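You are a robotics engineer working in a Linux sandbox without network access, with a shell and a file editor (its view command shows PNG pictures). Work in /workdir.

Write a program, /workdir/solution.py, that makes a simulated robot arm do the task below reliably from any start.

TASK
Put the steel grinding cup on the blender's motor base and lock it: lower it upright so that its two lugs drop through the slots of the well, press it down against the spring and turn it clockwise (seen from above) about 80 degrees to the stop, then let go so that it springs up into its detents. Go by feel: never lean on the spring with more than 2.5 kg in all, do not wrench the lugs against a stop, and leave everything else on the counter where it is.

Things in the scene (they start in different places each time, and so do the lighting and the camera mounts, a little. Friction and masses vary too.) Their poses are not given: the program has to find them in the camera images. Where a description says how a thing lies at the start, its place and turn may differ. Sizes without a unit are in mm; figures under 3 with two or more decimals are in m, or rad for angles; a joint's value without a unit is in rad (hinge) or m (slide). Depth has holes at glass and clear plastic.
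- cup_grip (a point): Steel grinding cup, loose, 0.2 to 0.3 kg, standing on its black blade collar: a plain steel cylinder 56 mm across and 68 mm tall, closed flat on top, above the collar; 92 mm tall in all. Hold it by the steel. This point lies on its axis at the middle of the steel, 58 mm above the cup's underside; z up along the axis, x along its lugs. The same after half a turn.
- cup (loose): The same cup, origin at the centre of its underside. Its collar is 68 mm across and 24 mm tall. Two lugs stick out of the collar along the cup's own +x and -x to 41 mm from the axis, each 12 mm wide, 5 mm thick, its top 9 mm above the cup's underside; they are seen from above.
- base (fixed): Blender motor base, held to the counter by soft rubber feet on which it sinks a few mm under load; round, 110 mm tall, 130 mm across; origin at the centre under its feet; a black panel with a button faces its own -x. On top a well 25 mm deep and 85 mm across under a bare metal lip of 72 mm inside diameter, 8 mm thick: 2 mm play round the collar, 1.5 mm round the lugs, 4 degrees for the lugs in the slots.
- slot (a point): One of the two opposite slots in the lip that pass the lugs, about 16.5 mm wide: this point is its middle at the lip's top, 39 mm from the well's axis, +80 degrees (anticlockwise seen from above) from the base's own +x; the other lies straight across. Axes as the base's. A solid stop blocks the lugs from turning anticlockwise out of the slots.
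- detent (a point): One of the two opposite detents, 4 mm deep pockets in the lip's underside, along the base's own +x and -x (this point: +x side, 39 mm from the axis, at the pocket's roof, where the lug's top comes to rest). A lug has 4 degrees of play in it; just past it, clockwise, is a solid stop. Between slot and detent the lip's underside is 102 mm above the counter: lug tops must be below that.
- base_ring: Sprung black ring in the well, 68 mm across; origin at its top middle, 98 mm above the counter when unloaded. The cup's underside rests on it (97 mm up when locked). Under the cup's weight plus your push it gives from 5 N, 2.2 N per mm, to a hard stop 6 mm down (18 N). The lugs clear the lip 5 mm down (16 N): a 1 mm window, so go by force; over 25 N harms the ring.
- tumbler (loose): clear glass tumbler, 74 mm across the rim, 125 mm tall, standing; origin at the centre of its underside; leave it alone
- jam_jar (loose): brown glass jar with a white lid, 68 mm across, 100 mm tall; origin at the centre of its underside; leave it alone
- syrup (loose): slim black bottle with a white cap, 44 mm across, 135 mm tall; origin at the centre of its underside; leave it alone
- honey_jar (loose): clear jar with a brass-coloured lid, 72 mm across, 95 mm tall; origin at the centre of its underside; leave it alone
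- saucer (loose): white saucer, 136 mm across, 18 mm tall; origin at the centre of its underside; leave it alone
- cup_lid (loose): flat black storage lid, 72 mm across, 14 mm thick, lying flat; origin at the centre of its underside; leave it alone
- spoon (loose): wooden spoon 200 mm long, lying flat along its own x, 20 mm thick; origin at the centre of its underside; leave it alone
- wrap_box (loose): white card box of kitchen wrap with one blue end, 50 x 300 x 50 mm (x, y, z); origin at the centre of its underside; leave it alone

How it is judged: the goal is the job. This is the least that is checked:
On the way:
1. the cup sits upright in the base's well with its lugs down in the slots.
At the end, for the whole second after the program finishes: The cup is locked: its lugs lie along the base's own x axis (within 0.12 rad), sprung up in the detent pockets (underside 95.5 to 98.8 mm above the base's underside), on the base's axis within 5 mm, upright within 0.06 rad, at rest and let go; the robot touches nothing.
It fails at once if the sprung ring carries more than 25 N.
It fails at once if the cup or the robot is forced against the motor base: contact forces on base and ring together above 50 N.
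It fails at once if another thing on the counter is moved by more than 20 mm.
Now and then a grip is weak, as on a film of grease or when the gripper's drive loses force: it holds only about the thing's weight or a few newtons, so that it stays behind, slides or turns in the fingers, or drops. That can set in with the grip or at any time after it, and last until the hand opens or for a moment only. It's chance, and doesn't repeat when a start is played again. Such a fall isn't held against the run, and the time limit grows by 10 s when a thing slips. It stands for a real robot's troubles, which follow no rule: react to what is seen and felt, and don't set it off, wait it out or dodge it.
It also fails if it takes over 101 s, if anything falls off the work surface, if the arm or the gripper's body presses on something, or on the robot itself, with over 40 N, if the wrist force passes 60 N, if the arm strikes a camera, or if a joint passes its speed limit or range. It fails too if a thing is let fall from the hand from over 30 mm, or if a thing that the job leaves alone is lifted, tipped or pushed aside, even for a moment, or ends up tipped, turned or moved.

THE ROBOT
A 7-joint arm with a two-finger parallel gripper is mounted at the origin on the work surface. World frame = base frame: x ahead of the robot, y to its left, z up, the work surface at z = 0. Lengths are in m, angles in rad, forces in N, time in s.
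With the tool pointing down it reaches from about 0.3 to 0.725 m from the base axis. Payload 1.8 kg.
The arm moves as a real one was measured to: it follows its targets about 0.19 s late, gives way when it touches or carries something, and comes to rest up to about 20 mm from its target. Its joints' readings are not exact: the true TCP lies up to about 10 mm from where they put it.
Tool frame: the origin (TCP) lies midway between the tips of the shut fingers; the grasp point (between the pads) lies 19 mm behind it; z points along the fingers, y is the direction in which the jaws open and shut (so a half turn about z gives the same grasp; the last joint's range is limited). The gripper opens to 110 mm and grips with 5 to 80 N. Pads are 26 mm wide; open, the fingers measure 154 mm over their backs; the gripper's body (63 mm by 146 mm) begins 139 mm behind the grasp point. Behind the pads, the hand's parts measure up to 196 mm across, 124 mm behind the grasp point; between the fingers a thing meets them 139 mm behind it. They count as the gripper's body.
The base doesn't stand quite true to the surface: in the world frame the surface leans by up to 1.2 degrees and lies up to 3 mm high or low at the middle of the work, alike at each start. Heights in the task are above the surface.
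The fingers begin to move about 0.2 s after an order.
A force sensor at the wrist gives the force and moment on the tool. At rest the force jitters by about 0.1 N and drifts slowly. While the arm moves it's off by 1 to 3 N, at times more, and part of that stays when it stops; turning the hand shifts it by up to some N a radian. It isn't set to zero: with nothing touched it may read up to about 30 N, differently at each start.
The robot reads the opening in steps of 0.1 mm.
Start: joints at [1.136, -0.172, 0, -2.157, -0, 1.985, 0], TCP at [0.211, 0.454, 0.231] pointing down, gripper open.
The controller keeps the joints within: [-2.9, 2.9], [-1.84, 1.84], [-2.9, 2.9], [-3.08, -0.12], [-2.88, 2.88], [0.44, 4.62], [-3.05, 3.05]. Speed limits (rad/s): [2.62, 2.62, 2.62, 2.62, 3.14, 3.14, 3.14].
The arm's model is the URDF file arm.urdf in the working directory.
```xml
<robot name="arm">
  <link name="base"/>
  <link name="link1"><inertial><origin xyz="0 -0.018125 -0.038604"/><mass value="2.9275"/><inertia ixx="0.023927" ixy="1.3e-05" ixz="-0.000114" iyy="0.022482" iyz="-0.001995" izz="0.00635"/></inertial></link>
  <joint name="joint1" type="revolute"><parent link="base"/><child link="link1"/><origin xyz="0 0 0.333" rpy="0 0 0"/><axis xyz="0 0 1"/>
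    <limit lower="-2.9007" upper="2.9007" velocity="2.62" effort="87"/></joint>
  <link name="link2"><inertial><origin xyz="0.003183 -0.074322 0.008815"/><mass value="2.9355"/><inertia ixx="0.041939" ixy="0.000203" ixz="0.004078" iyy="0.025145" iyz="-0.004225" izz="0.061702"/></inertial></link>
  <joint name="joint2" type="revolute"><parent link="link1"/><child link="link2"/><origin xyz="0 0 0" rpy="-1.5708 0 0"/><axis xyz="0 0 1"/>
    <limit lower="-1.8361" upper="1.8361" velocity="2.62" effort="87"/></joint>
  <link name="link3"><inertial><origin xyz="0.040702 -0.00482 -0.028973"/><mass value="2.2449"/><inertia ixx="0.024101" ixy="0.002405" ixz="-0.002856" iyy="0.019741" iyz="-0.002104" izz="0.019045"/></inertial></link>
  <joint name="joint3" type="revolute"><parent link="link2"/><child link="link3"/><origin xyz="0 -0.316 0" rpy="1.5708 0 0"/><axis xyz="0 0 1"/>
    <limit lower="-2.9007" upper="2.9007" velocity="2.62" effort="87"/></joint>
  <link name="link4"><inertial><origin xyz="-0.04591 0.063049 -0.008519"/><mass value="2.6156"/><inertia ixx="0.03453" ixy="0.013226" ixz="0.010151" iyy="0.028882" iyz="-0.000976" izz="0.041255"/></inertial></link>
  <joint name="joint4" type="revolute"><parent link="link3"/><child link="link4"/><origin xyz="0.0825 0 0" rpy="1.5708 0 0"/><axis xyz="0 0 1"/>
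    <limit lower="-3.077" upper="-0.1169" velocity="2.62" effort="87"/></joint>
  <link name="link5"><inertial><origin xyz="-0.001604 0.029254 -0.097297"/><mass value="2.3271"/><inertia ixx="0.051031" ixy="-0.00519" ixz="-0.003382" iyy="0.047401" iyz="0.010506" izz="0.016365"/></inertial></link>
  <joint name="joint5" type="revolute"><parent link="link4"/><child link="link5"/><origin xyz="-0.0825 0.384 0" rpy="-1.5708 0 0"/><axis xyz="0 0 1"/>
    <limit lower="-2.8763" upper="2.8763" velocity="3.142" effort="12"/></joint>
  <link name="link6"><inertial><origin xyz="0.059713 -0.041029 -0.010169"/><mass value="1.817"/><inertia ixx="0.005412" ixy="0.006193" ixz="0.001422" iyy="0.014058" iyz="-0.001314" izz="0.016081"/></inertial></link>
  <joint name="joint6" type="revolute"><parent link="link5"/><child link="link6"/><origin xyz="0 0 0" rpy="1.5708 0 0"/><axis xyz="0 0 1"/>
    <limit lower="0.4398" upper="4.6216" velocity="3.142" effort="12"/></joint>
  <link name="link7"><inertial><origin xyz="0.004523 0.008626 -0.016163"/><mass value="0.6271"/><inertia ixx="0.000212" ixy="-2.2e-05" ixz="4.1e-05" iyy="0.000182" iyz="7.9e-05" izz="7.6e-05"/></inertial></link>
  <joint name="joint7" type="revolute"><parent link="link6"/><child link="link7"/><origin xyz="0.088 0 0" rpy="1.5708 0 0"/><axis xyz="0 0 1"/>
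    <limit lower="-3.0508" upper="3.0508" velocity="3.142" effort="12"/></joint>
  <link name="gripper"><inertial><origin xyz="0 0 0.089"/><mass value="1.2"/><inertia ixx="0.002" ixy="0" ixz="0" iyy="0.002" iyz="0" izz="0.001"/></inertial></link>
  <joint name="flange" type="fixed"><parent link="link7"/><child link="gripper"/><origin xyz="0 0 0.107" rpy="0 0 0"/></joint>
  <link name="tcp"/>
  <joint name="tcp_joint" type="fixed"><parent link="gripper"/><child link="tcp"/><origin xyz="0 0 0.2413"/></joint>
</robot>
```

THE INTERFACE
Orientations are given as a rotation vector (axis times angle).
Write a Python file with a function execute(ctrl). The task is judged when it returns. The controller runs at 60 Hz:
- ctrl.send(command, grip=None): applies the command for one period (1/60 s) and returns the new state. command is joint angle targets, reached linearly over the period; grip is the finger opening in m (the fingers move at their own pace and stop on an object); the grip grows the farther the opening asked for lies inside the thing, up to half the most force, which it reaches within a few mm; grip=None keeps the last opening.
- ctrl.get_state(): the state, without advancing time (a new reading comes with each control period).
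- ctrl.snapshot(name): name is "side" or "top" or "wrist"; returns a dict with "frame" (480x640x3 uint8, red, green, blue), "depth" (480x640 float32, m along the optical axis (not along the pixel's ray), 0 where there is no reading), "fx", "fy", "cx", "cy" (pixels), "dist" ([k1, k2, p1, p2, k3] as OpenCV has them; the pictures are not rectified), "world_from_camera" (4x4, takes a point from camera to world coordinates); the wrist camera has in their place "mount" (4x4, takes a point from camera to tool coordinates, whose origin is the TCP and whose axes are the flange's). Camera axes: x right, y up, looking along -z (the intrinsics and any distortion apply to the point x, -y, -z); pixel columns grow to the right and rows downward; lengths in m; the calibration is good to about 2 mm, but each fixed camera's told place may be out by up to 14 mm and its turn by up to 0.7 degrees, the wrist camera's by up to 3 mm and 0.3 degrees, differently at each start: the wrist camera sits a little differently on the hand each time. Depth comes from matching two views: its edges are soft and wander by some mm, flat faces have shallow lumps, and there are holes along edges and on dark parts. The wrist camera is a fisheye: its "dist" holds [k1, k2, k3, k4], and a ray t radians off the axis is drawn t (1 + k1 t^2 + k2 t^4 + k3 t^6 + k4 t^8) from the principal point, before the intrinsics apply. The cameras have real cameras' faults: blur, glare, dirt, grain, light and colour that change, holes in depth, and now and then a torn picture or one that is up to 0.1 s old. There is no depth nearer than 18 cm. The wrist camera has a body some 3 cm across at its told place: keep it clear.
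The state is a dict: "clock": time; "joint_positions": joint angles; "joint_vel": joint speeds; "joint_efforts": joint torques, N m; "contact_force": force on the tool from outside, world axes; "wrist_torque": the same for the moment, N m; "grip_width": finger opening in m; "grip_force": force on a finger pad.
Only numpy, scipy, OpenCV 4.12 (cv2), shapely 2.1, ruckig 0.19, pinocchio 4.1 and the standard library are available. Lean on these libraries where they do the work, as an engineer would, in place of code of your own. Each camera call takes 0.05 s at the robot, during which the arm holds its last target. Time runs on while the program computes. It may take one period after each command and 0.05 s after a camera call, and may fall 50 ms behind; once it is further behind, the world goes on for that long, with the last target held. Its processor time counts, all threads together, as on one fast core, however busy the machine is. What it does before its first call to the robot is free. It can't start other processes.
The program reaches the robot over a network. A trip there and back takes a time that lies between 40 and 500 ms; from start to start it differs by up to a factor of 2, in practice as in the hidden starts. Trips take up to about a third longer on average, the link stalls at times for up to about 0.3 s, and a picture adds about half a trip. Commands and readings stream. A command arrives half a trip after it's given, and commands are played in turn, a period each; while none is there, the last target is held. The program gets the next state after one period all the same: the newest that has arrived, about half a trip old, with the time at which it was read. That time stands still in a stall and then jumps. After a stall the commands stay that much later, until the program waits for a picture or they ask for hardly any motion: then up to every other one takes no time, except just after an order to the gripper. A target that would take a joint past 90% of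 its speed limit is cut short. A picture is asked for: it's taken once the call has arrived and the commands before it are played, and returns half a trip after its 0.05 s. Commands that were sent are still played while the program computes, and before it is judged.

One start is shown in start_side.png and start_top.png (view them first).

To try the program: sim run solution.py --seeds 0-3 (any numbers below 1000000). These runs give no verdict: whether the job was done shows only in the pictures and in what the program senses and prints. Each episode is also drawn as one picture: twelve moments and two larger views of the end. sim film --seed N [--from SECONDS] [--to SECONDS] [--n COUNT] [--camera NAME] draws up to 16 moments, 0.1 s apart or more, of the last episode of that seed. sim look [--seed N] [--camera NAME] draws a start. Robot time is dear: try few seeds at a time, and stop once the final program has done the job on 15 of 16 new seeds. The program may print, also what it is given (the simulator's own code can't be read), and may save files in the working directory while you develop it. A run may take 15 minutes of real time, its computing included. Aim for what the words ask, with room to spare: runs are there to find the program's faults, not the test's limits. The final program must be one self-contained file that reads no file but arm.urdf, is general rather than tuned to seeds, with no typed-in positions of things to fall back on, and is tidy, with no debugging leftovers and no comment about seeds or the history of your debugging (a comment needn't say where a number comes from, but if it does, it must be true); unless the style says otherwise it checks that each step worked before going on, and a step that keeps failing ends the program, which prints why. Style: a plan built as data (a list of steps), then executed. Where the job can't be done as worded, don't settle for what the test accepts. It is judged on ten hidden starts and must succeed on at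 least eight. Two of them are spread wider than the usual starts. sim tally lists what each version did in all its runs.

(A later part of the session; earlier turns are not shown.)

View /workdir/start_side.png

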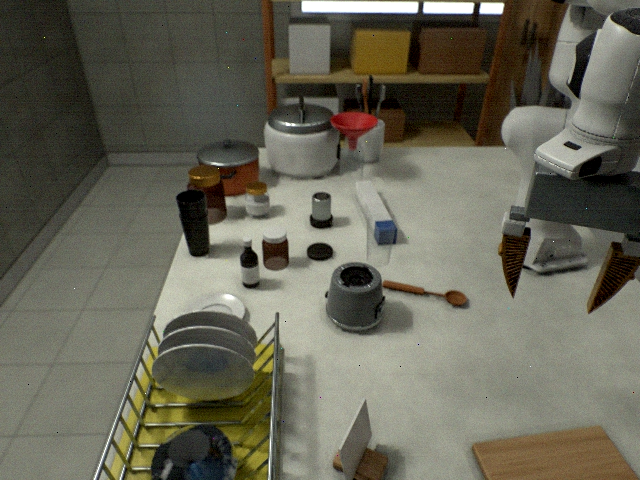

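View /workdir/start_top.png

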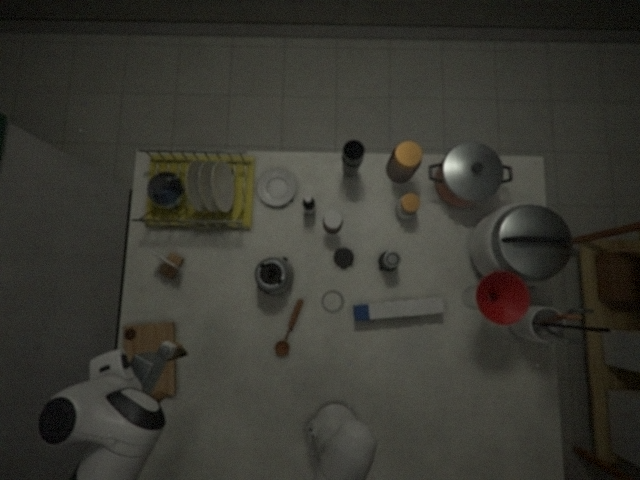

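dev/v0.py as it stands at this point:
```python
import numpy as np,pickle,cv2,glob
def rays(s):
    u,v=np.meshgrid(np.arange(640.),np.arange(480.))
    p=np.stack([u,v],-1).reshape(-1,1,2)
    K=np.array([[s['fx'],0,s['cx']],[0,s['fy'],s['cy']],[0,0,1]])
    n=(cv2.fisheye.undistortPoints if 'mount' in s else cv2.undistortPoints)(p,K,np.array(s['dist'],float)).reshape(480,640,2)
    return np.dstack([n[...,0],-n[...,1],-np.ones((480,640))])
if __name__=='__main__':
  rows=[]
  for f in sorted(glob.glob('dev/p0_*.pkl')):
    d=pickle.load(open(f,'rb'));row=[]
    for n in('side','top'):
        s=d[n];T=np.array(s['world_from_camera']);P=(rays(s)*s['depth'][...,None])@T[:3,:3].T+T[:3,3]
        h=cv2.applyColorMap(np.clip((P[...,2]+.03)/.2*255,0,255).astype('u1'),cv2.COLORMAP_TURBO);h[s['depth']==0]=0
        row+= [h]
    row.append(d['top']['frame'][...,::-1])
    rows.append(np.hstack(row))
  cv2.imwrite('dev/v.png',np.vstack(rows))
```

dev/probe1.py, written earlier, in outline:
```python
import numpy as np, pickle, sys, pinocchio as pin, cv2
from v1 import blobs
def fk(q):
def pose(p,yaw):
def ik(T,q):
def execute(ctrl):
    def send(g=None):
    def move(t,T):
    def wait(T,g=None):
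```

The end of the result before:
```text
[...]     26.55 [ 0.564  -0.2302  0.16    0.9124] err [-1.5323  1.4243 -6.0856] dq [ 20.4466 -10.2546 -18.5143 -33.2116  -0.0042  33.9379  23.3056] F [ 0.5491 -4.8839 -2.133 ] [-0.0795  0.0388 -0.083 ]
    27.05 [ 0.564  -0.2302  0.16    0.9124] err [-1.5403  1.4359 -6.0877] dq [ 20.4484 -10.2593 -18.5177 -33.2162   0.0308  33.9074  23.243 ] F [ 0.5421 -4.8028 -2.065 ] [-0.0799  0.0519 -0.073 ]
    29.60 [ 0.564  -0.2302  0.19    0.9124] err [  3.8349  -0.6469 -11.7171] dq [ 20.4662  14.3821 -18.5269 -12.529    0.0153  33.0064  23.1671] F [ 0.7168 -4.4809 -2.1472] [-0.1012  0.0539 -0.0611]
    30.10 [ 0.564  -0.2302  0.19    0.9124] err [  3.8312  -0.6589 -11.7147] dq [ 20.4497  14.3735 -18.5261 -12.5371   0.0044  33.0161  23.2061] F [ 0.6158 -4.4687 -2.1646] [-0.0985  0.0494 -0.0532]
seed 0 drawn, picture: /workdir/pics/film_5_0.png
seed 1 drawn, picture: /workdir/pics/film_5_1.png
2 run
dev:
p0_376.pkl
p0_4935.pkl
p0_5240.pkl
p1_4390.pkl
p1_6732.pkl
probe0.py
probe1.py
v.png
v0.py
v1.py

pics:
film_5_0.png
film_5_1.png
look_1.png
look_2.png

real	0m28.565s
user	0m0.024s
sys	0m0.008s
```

```bash
cd /workdir && cat > dev/v2.py <<'E'
import numpy as np,pickle,cv2,glob,sys
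for k,f in enumerate(sorted(glob.glob('dev/p1_*.pkl'))):
    log,sn=pickle.load(open(f,'rb'))
    im=[s['frame'][...,::-1] for n,s,st in sn if n=='wrist']
    de=[cv2.applyColorMap(np.clip((s['depth']-.18)/.25*255,0,255).astype('u1'),cv2.COLORMAP_TURBO) for n,s,st in sn if n=='wrist']
    cv2.imwrite('dev/w%d.png'%k,np.vstack([np.hstack([im[0],im[1],de[1]]),np.hstack([im[4],im[5],de[5]])]))
E
python3 dev/v2.py
```

View /workdir/dev/w0.png

View /workdir/dev/w1.png

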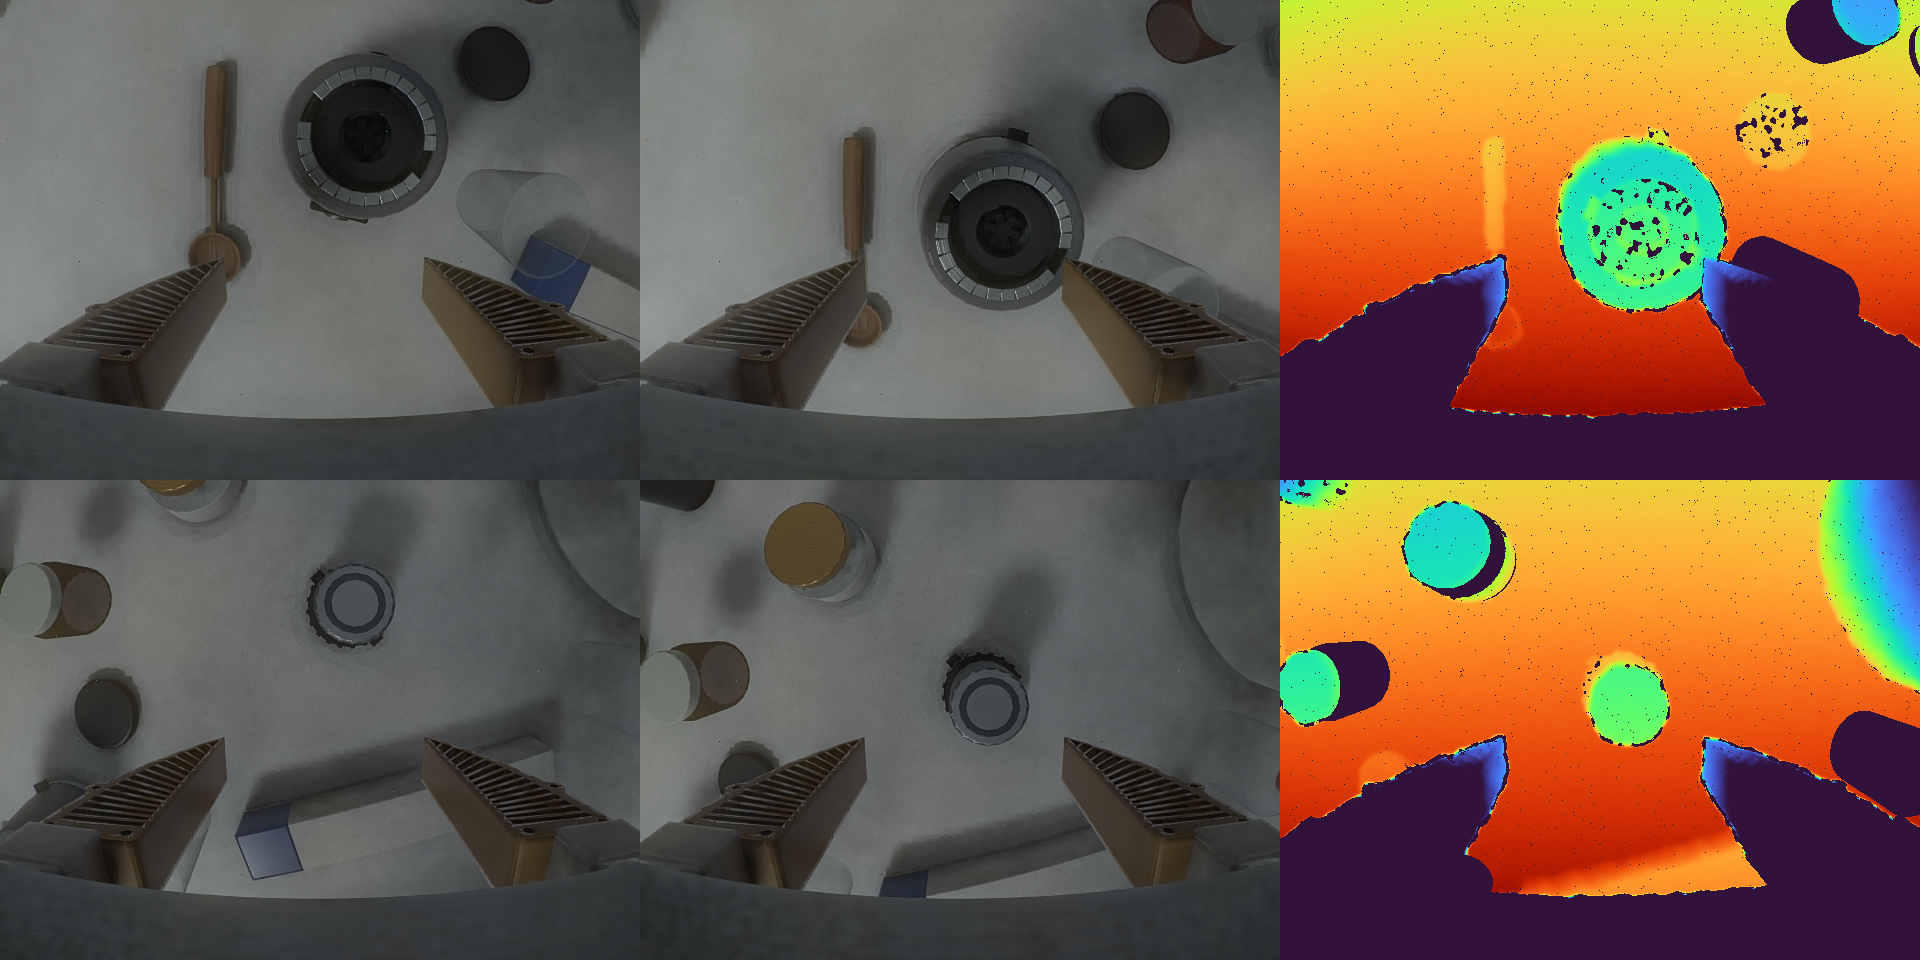

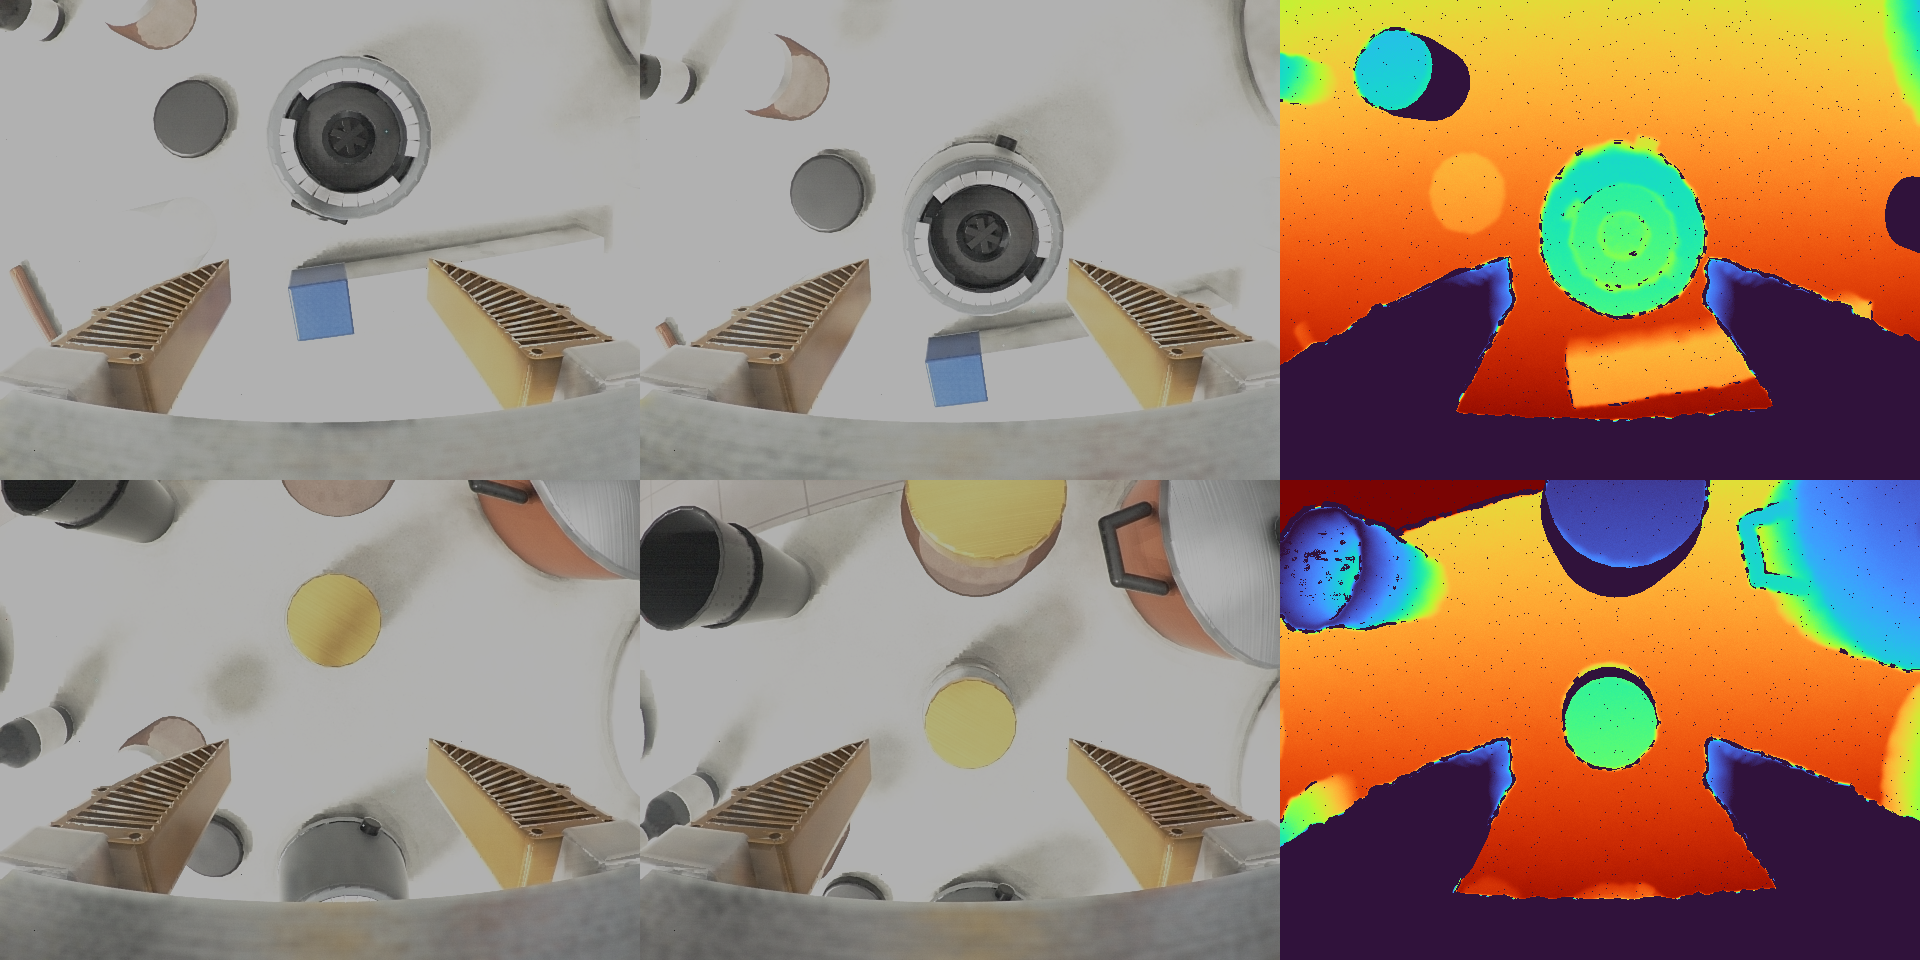

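```bash
cd /workdir && cat > dev/v3.py <<'E'
import numpy as np,pickle,cv2,glob,sys
sys.path.insert(0,'dev')
from v0 import rays
from probe1 import fk
np.set_printoptions(precision=4,suppress=True)
def proj(s,T,P):
    c=(P-T[:3,3])@T[:3,:3];x,y,z=c[...,0],-c[...,1],-c[...,2]
    r=np.hypot(x,y)+1e-12;t=np.arctan2(r,z);k=s['dist'];d=t*(1+k[0]*t*t)/r
    return (s['fx']*x*d+s['cx']).astype('f4'),(s['fy']*y*d+s['cy']).astype('f4')
rows=[]
for k,f in enumerate(sorted(glob.glob('dev/p1_*.pkl'))):
    log,sn=pickle.load(open(f,'rb'))
    w=[(s,st) for n,s,st in sn if n=='wrist'];row=[]
    for i,(s,st) in enumerate(w):
        T=fk(st['joint_positions'])@np.array(s['mount']);P=(rays(s)*s['depth'][...,None])@T[:3,:3].T+T[:3,3];ok=s['depth']>.2
        c0=log[0]
        if i%4==0: c=T[:2,3].copy()
        Q=P[ok&(abs(P[...,2])<.03)][::7];A=np.c_[Q[:,:2]-c,np.ones(len(Q))];pl=np.array([0,0,np.median(Q[:,2])])
        for tol in(.02,.01,.005,.003,.003):
            kk=abs(A@pl-Q[:,2])<tol;pl=np.linalg.lstsq(A[kk],Q[kk,2],rcond=None)[0]
        H=.11 if i<4 else .092
        for it in range(4):
            m=ok&(np.linalg.norm(P[...,:2]-c,axis=2)<.065)&(abs(P[...,2]-pl[2]-H)<.007);c=P[m][:,:2].mean(0)
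        z=np.median(P[m][:,2]);print(k,i,'plane',pl,np.std((A@pl-Q[:,2])[kk]),'c',c,'z',z,z-pl[2])
        g=np.linspace(-.065,.065,470);X,Y=np.meshgrid(g,-g)
        G=np.dstack([X+c[0],Y+c[1],0*X+(z if i<4 else z-.083)])
        im=cv2.remap(s['frame'][...,::-1],*proj(s,T,G),cv2.INTER_CUBIC)
        row.append(cv2.normalize(im,None,0,255,cv2.NORM_MINMAX))
    rows+=[np.hstack(row[:4])]+([np.hstack(row[4:])] if k==0 else [])
cv2.imwrite('dev/v.png',np.vstack(rows))
E
python3 dev/v3.py
```

View /workdir/dev/v.png

```text
0 0 plane [0.0158 0.0069 0.0066] 0.0008485589566115315 c [0.4609 0.108 ] z 0.11597138632061221 0.10937796176265988
0 1 plane [0.016  0.0071 0.0064] 0.0008385344095656598 c [0.4657 0.1112] z 0.11578745973674481 0.10939528075289848
0 2 plane [0.017  0.0042 0.0066] 0.0008567343156962167 c [0.456  0.1122] z 0.11559702945252898 0.10898284387864365
0 3 plane [0.0171 0.004  0.0064] 0.0008739813495660761 c [0.4608 0.1118] z 0.11557514819049214 0.10919502954360634
0 4 plane [ 0.009  -0.002   0.0033] 0.0008351731219973013 c [ 0.5736 -0.2534] z 0.09575815278624783 0.09241041235839326
0 5 plane [ 0.0095 -0.002   0.0033] 0.0008332972411906391 c [ 0.5757 -0.2527] z 0.09555598020789843 0.0922381348335831
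0 6 plane [ 0.0087 -0.0048  0.0034] 0.0008372214175204774 c [ 0.5738 -0.2519] z 0.09561207349047818 0.0921822504160077
0 7 plane [ 0.0086 -0.0052  0.0033] 0.0008640557177828103 c [ 0.5742 -0.2526] z 0.09551360576661169 0.09218728793578743
1 0 plane [0.0115 0.0023 0.006 ] 0.000852871624672316 c [ 0.5032 -0.1546] z 0.11477710336688401 0.10872846425947144
1 1 plane [0.0118 0.0025 0.0058] 0.000848953052330646 c [ 0.509  -0.1554] z 0.11456176803376153 0.10875584542258873
1 2 plane [ 0.0077 -0.0014  0.0059] 0.0008465091364291711 c [ 0.5066 -0.1496] z 0.11456371817375116 0.10869408350660284
1 3 plane [ 0.0078 -0.0016  0.0059] 0.0008703660268251948 c [ 0.5074 -0.151 ] z 0.11460418191784255 0.10867542266697205
1 4 plane [0.0126 0.0002 0.0083] 0.0008301907109500388 c [ 0.7472 -0.1937] z 0.10286262508306326 0.09460267406209813
1 5 plane [ 0.0131 -0.0002  0.0082] 0.0008225893441891326 c [ 0.7496 -0.1938] z 0.10275588438320302 0.09459270249902153
1 6 plane [ 0.0088 -0.0042  0.0082] 0.0008286743341801339 c [ 0.7502 -0.1921] z 0.1026830359485808 0.09452042361270954
1 7 plane [ 0.009  -0.0043  0.0083] 0.0008620649168019684 c [ 0.75   -0.1928] z 0.10275676699201586 0.09449595530626412
```

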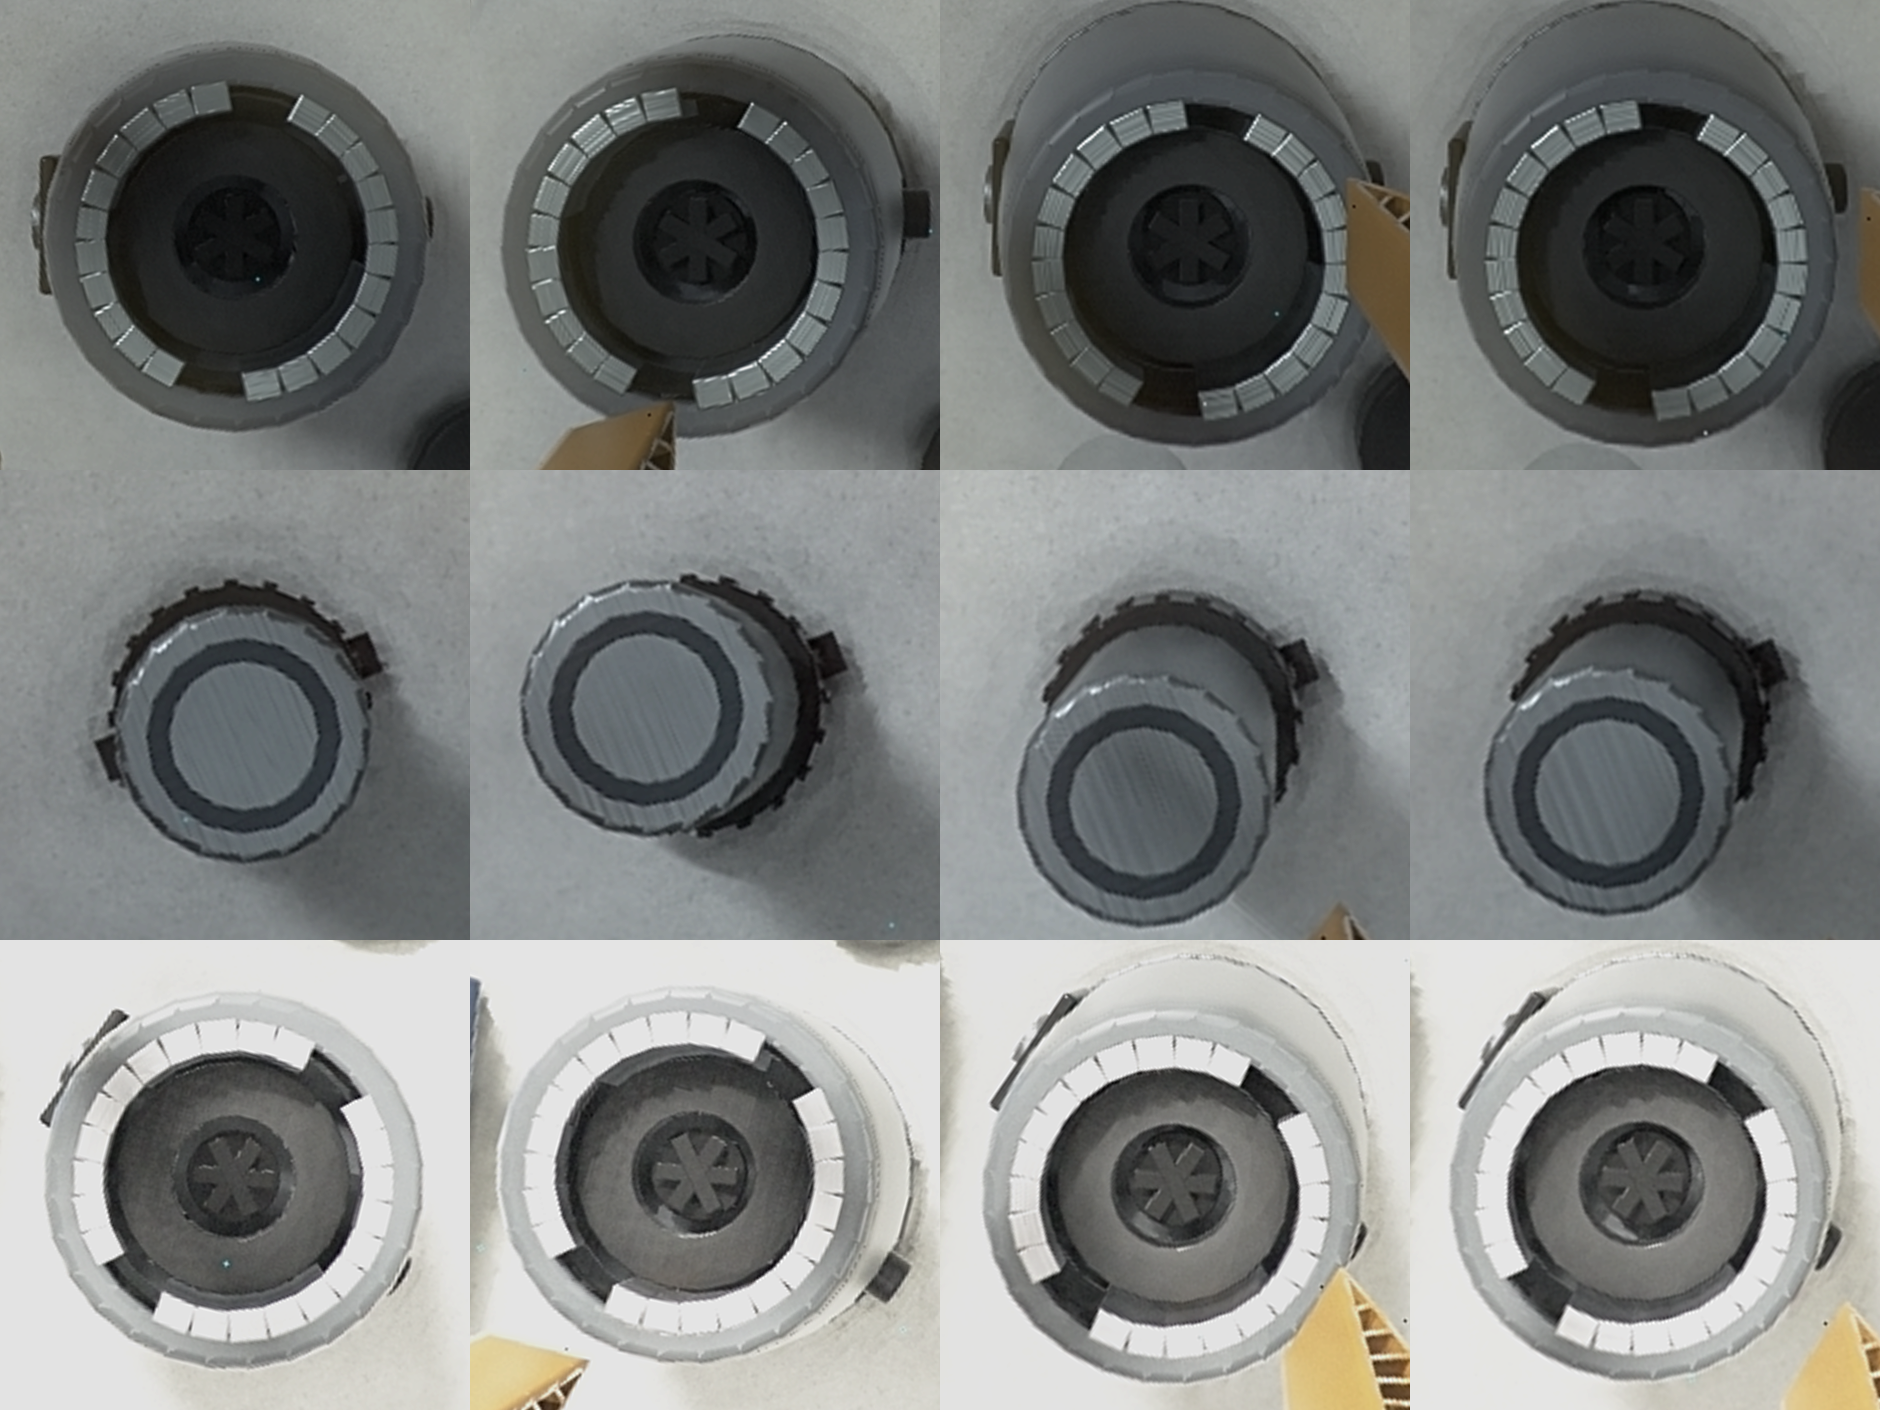

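```bash
cd /workdir && cat > dev/plot.py <<'E'
import numpy as np,cv2
COL=[(0,0,220),(0,150,0),(220,0,0),(0,150,200),(200,0,200),(160,160,0),(0,0,0)]
def plot(panels,fn='dev/v.png',W=1800,H=190,marks=()):
    ims=[]
    t0=min(np.min(p[1]) for p in panels);t1=max(np.max(p[1]) for p in panels)
    for name,t,Y in panels:
        Y=np.asarray(Y).reshape(len(t),-1);im=np.full((H,W,3),255,'u1');lo,hi=np.nanmin(Y),np.nanmax(Y);hi+=1e-9
        fx=lambda t:60+(t-t0)/(t1-t0)*(W-70);fy=lambda y:H-12-(y-lo)/(hi-lo)*(H-24)
        st=10**np.floor(np.log10((hi-lo)/2.5));st*=2 if (hi-lo)/st>10 else 1;st*=2.5 if (hi-lo)/st>10 else 1
        for y in np.arange(np.ceil(lo/st)*st,hi,st):
            cv2.line(im,(60,int(fy(y))),(W,int(fy(y))),(220,)*3);cv2.putText(im,'%.4g'%round(y,6),(2,int(fy(y))+4),0,.4,(0,0,0))
        for x in np.arange(np.ceil(t0),t1,1 if t1-t0<50 else 2):
            cv2.line(im,(int(fx(x)),0),(int(fx(x)),H),(225,)*3);cv2.putText(im,'%d'%x,(int(fx(x)),H-2),0,.35,(0,0,0))
        for k in range(Y.shape[1]):
            cv2.polylines(im,[np.c_[fx(t),fy(Y[:,k])].astype('i4')],False,COL[k%7],1,cv2.LINE_AA)
        cv2.putText(im,name,(65,14),0,.5,(0,0,0));im[-1]=0;ims.append(im)
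    cv2.imwrite(fn,np.vstack(ims))
E
cat > dev/id.py <<'E'
import numpy as np,pickle,glob,sys,pinocchio as pin
sys.path.insert(0,'dev')
from probe1 import *
from plot import plot
np.set_printoptions(precision=3,suppress=True,linewidth=150)
f=sorted(glob.glob('dev/p1_*.pkl'))[0]
log,sn=pickle.load(open(f,'rb'))
qd=np.array([l[0] for l in log]);t=np.array([l[2]['clock'] for l in log]);g=lambda k:np.array([l[2][k] for l in log])
q,v,tau=g('joint_positions'),g('joint_vel'),g('joint_efforts')
G=np.array([pin.computeGeneralizedGravity(M,D,x).copy() for x in q])
plot([('q-qd',t,(q-qd).clip(-.1,.1)),('v',t,v.clip(-.4,.4)),('tau-g',t,tau-G),('F',t,g('contact_force')-g('contact_force')[0]),('M',t,g('wrist_torque')),('dt',t[1:],np.diff(t))],H=230)
E
python3 dev/id.py
```

View /workdir/dev/v.png

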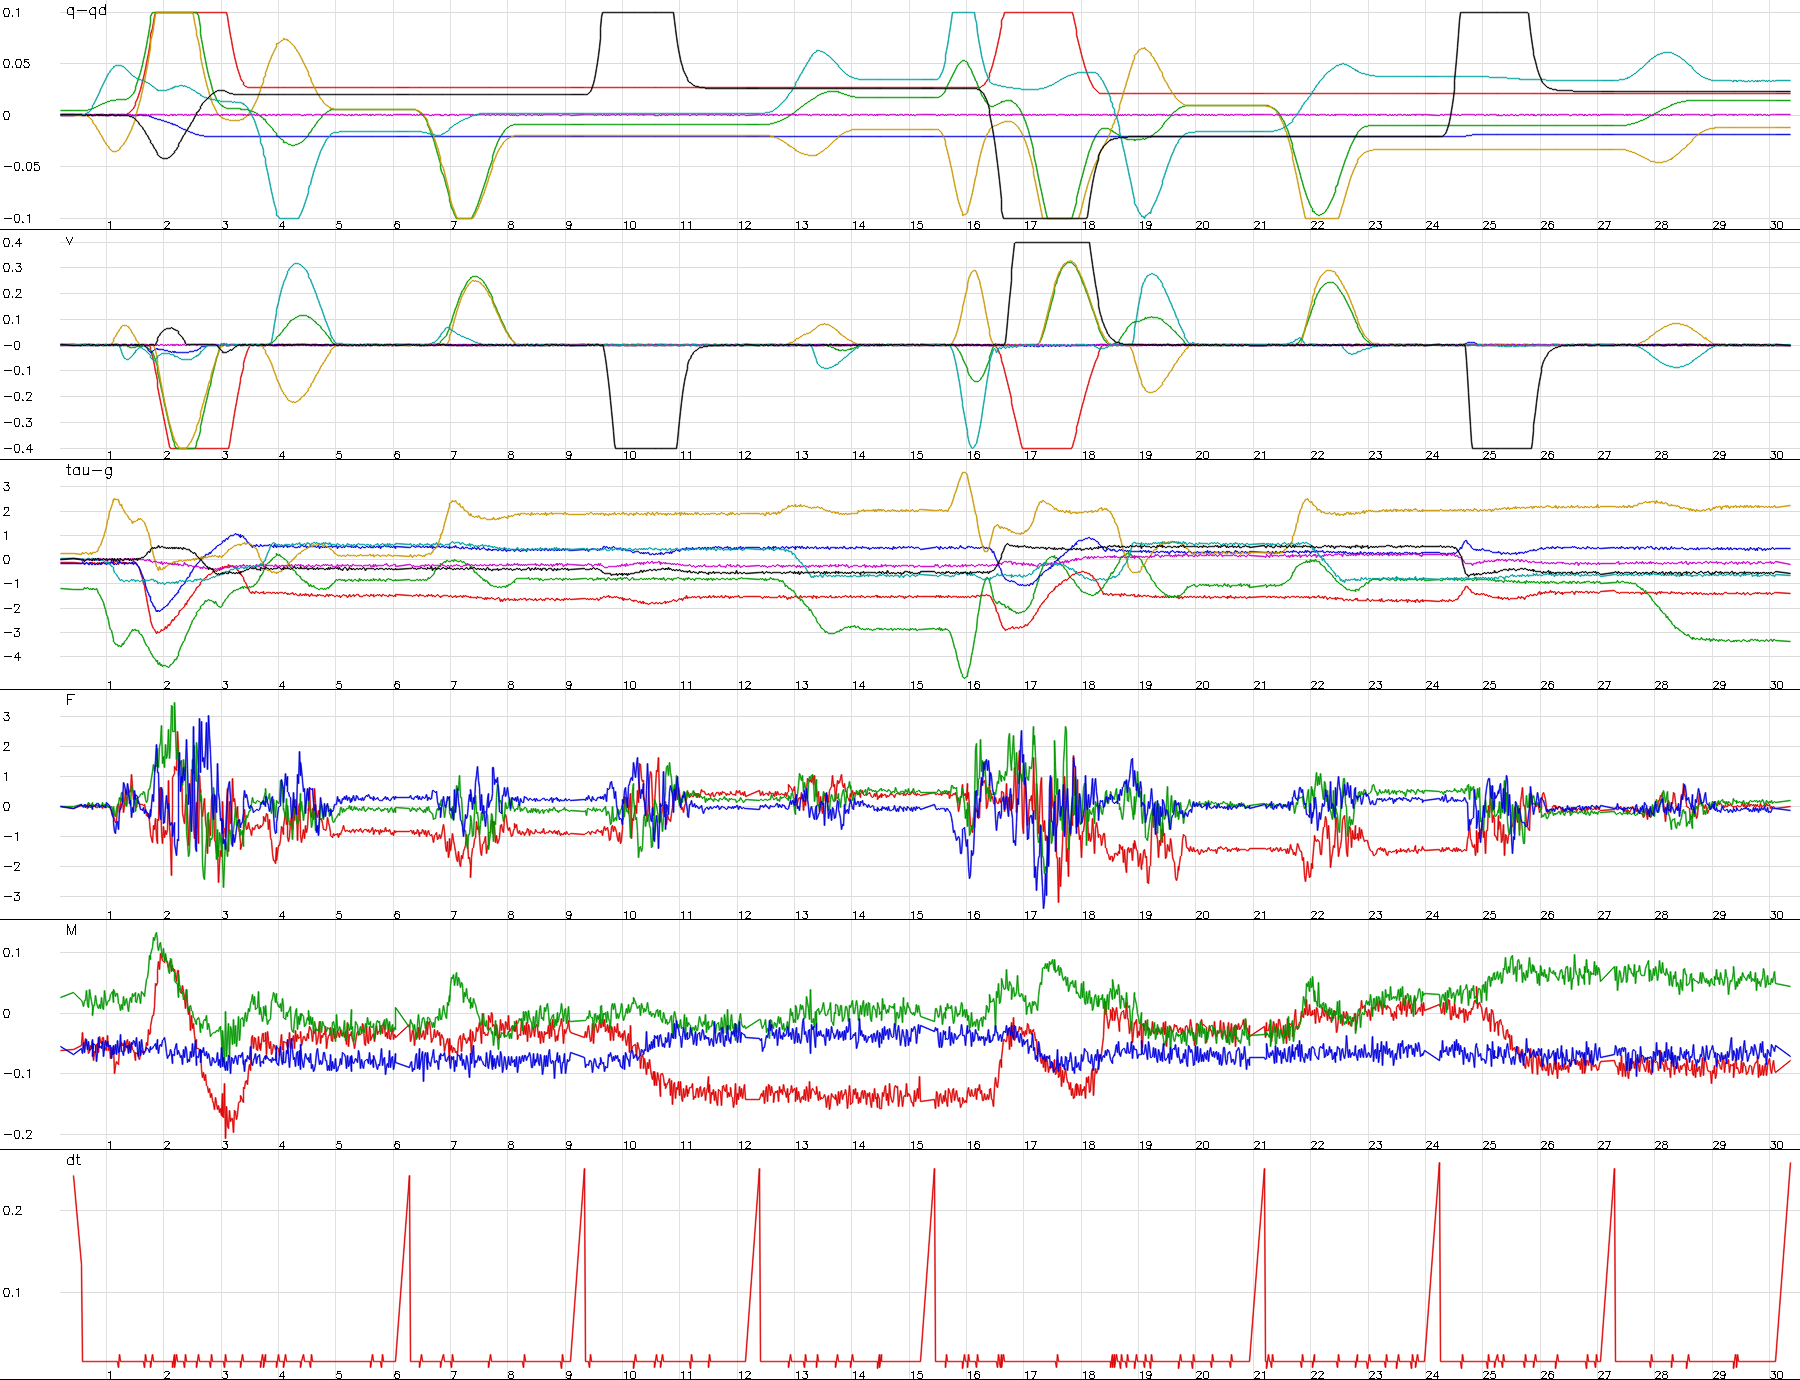

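```bash
cd /workdir && cat > dev/id2.py <<'E'
import numpy as np,pickle,glob,sys,pinocchio as pin
sys.path.insert(0,'dev')
from probe1 import *
np.set_printoptions(precision=3,suppress=True,linewidth=170)
for f in sorted(glob.glob('dev/p1_*.pkl')):
  log,sn=pickle.load(open(f,'rb'))
  qd=np.array([l[0] for l in log]);t=np.array([l[2]['clock'] for l in log]);g=lambda k:np.array([l[2][k] for l in log])
  q,v,tau=g('joint_positions'),g('joint_vel'),g('joint_efforts')
  G=np.array([pin.computeGeneralizedGravity(M,D,x).copy() for x in q])
  for fr in ('tcp','gripper'):
   Js=[pin.computeFrameJacobian(M,D,x,M.getFrameId(fr),pin.LOCAL_WORLD_ALIGNED).copy() for x in q]
   best=None
   for lag in range(6,24):
    A=[];b=[]
    for i in range(40,len(q),3):
        if np.diff(t[i-30:i+2]).max()>.05: continue
        J=Js[i];e=qd[i-lag]-q[i];Jv,Jw=J[:3],J[3:]
        A.append(np.c_[Jv.T@Jv@e,Jw.T@Jw@e,np.diag(e),-Jv.T@Jv@v[i],-Jw.T@Jw@v[i],-np.diag(v[i]),np.eye(7),np.diag(G[i]-G.mean(0))[:,[1,3]]]);b.append(tau[i]-G[i])
    A=np.vstack(A);b=np.hstack(b);x=np.linalg.lstsq(A,b,rcond=None)[0];r=np.std(A@x-b)
    if best is None or r<best[0]:best=(r,lag,x)
   x=best[2];print(f,fr,best[:2],'\nKx',x[:2],'Kq',x[2:9],'\nDx',x[9:11],'Dq',x[11:18],'\nb',x[18:])
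  # spring torque at rest
  for i in range(60,len(q)-1):
    if t[i+1]-t[i]>.1:
        J=Js[i];K=J.T@np.diag([400]*3+[15]*3)@J+np.diag([40,30,50,25,35,25,10]);print(round(t[i],1),K@(qd[i]-q[i]),(tau[i-10:i]-G[i]).mean(0))
E
python3 dev/id2.py
```

```text
dev/p1_4390.pkl tcp (np.float64(0.23264581522404454), 11) 
Kx [200.392   7.405] Kq [ 33.005  60.947  46.61   33.032 504.912  18.735  16.195] 
Dx [18.851  1.105] Dq [ 5.351  9.783 -8.437  7.067 -0.341  2.168  2.19 ] 
b [-0.589 -0.679 -0.397  0.305  0.085 -0.093  0.016  0.015  0.482]
dev/p1_4390.pkl gripper (np.float64(0.06611250585893545), 12) 
Kx [398.089  15.066] Kq [ 36.5    32.213  38.15   26.222 130.846  24.85    9.958] 
Dx [35.716  1.967] Dq [5.135 6.459 8.864 5.86  1.269 2.183 1.103] 
b [-0.427 -0.19  -0.14  -0.101  0.001 -0.048  0.009 -0.011  0.049]
6.0 [-1.258 -0.604  0.872  0.302 -0.243  0.671 -0.381] [-1.489 -0.816  0.526  0.169 -0.224  0.614 -0.383]
9.1 [-1.331 -0.554  0.768  2.032 -0.211  0.489 -0.4  ] [-1.638 -0.797  0.409  1.889 -0.205  0.435 -0.387]
12.1 [-1.237 -0.55   0.857  2.026 -0.261  0.487 -0.547] [-1.535 -0.789  0.486  1.891 -0.254  0.432 -0.536]
15.2 [-1.237 -2.609  0.857  2.159 -0.255 -0.598 -0.545] [-1.528 -2.873  0.5    2.023 -0.254 -0.642 -0.56 ]
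20.9 [-1.128 -1.022  0.719  0.324  0.176  0.675  0.528] [-1.554 -1.048  0.307  0.263  0.163  0.651  0.545]
24.0 [-1.222 -0.765  0.643  2.087  0.209 -0.749  0.53 ] [-1.7   -0.814  0.27   2.033  0.205 -0.768  0.533]
27.0 [-0.881 -0.875  0.877  2.221 -0.15  -0.596 -0.547] [-1.347 -0.928  0.481  2.178 -0.16  -0.634 -0.528]
30.1 [-0.927 -3.274  0.832  2.231 -0.13  -0.596 -0.545] [-1.395 -3.323  0.445  2.185 -0.117 -0.65  -0.541]
dev/p1_6732.pkl tcp (np.float64(0.271907342114645), 13) 
Kx [199.801   4.462] Kq [ 34.844  52.005  47.003  23.424 101.579  24.512  17.874] 
Dx [19.941  0.74 ] Dq [  5.175   8.721 -12.125   5.878 -29.531   2.81    2.413] 
b [-0.58  -0.792 -0.367  0.416  0.024 -0.029 -0.024  0.015 -0.004]
dev/p1_6732.pkl gripper (np.float64(0.1626281536553634), 13) 
Kx [333.032  10.525] Kq [ 31.723  34.948  38.723  21.745 413.011  25.325  12.279] 
Dx [33.828  1.589] Dq [4.732 7.482 2.349 5.19  4.293 2.549 1.628] 
b [-0.587 -0.35  -0.169  0.164  0.005  0.022 -0.021 -0.    -0.072]
6.1 [-1.456 -0.76   0.864  0.309  0.095  0.676  0.504] [-1.759 -0.825  0.478  0.245  0.094  0.635  0.502]
9.2 [-1.461 -0.653  0.827  2.05   0.141  0.019  0.491] [-1.832 -0.719  0.437  1.974  0.146 -0.021  0.494]
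12.3 [-1.212 -0.652  0.904  2.048 -0.223  0.019 -0.547] [-1.582 -0.742  0.522  1.987 -0.212 -0.012 -0.533]
15.4 [-1.227 -2.846  0.89   2.165 -0.212 -0.597 -0.545] [-1.585 -2.937  0.488  2.103 -0.216 -0.651 -0.531]
21.2 [ 0.32  -1.534  0.787  0.346  0.23   0.679  0.528] [-0.323 -1.619  0.383  0.299  0.215  0.622  0.538]
24.1 [ 0.148 -0.969  0.626  2.186  0.21  -0.75   0.533] [-0.54  -1.044  0.333  2.202  0.199 -0.794  0.567]
26.9 [ 0.301 -1.12   0.797  2.308  0.03  -0.596 -0.547] [-0.407 -1.229  0.478  2.316  0.014 -0.628 -0.534]
27.5 [ 0.312 -1.114  0.805  2.305  0.032 -0.597 -0.544] [-0.402 -1.21   0.535  2.289  0.045 -0.641 -0.546]
28.4 [ 0.356 -6.588  0.812  7.651  0.034 -1.215 -0.544] [-0.4   -1.519  0.547  2.502  0.058 -0.643 -0.562]
30.2 [ 0.228 -1.177  0.744  2.373  0.056 -0.596 -0.541] [-0.518 -1.236  0.469  2.343  0.069 -0.689 -0.557]
30.6 [ 0.23  -1.115  0.745  2.317  0.056 -0.6   -0.541] [-0.487 -1.219  0.486  2.318  0.067 -0.64  -0.544]
```

```bash
cd /workdir && cat > dev/id3.py <<'E'
import numpy as np,pickle,glob,sys,pinocchio as pin,cv2
sys.path.insert(0,'dev')
from probe1 import *
from scipy.signal import savgol_filter as sg
np.set_printoptions(precision=3,suppress=True,linewidth=170)
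R=[]
for f in sorted(glob.glob('dev/p1_*.pkl')):
  log,sn=pickle.load(open(f,'rb'))
  t=np.array([l[2]['clock'] for l in log]);g=lambda k:np.array([l[2][k] for l in log])
  q,v,tau=g('joint_positions'),g('joint_vel'),g('joint_efforts');a=sg(v,9,2,deriv=1,delta=1/60,axis=0)
  r=tau-np.array([pin.rnea(M,D,*x).copy() for x in zip(q,v,a)]);G=np.array([pin.computeGeneralizedGravity(M,D,x).copy() for x in q])
  Jz=np.array([pin.computeFrameJacobian(M,D,x,F,pin.LOCAL_WORLD_ALIGNED)[2].copy() for x in q])
  R.append((v,a,r,G,Jz))
v,a,r,G,Jz=[np.vstack(x) for x in zip(*R)]
for j in range(7):
  for sgn in(1,-1):
    m=sgn*v[:,j]>.008
    if m.sum()<8: continue
    A=np.c_[np.ones(m.sum()),v[m,j],a[m,j]];x=np.linalg.lstsq(A,r[m,j],rcond=None)[0];print(j+1,sgn,m.sum(),x,np.std(A@x-r[m,j]).round(3),G[m,j].mean().round(2),Jz[m,j].mean().round(3))
  if j in(1,3,5):
    m=abs(v[:,j])>.008;A=np.c_[np.sign(v[m,j]),v[m,j],a[m,j],Jz[m,j],np.ones(m.sum())];x=np.linalg.lstsq(A,r[m,j],rcond=None)[0];print('   ',x,np.std(A@x-r[m,j]).round(3))
E
python3 dev/id3.py
```

```text
1 1 41 [-0.301 13.253  1.435] 0.087 -0.0 0.0
1 -1 323 [-1.663 -0.347  0.012] 0.105 -0.0 0.0
2 1 888 [-0.762  0.181  0.125] 0.246 -33.66 -0.557
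2 -1 284 [-3.058 -0.253  0.311] 0.175 -24.18 -0.473
    [ 1.203  0.022  0.152  1.618 -1.04 ] 0.165
3 1 71 [0.578 1.706 0.112] 0.05 0.01 0.001
3 -1 115 [-0.641 -4.415 -0.038] 0.111 -0.14 0.001
4 1 998 [ 2.099 -0.029  0.078] 0.122 24.86 0.469
4 -1 390 [0.184 0.062 0.071] 0.139 24.98 0.467
    [ 0.972 -0.087  0.093  5.038 -1.224] 0.112
6 1 384 [0.632 0.148 0.052] 0.047 2.64 0.084
6 -1 759 [-0.733 -0.09   0.039] 0.083 2.7 0.09
    [ 0.696  0.012  0.042  2.979 -0.296] 0.074
7 1 298 [ 0.519 -0.045  0.031] 0.034 -0.0 -0.0
7 -1 439 [-0.551 -0.062  0.033] 0.031 -0.0 0.0
```

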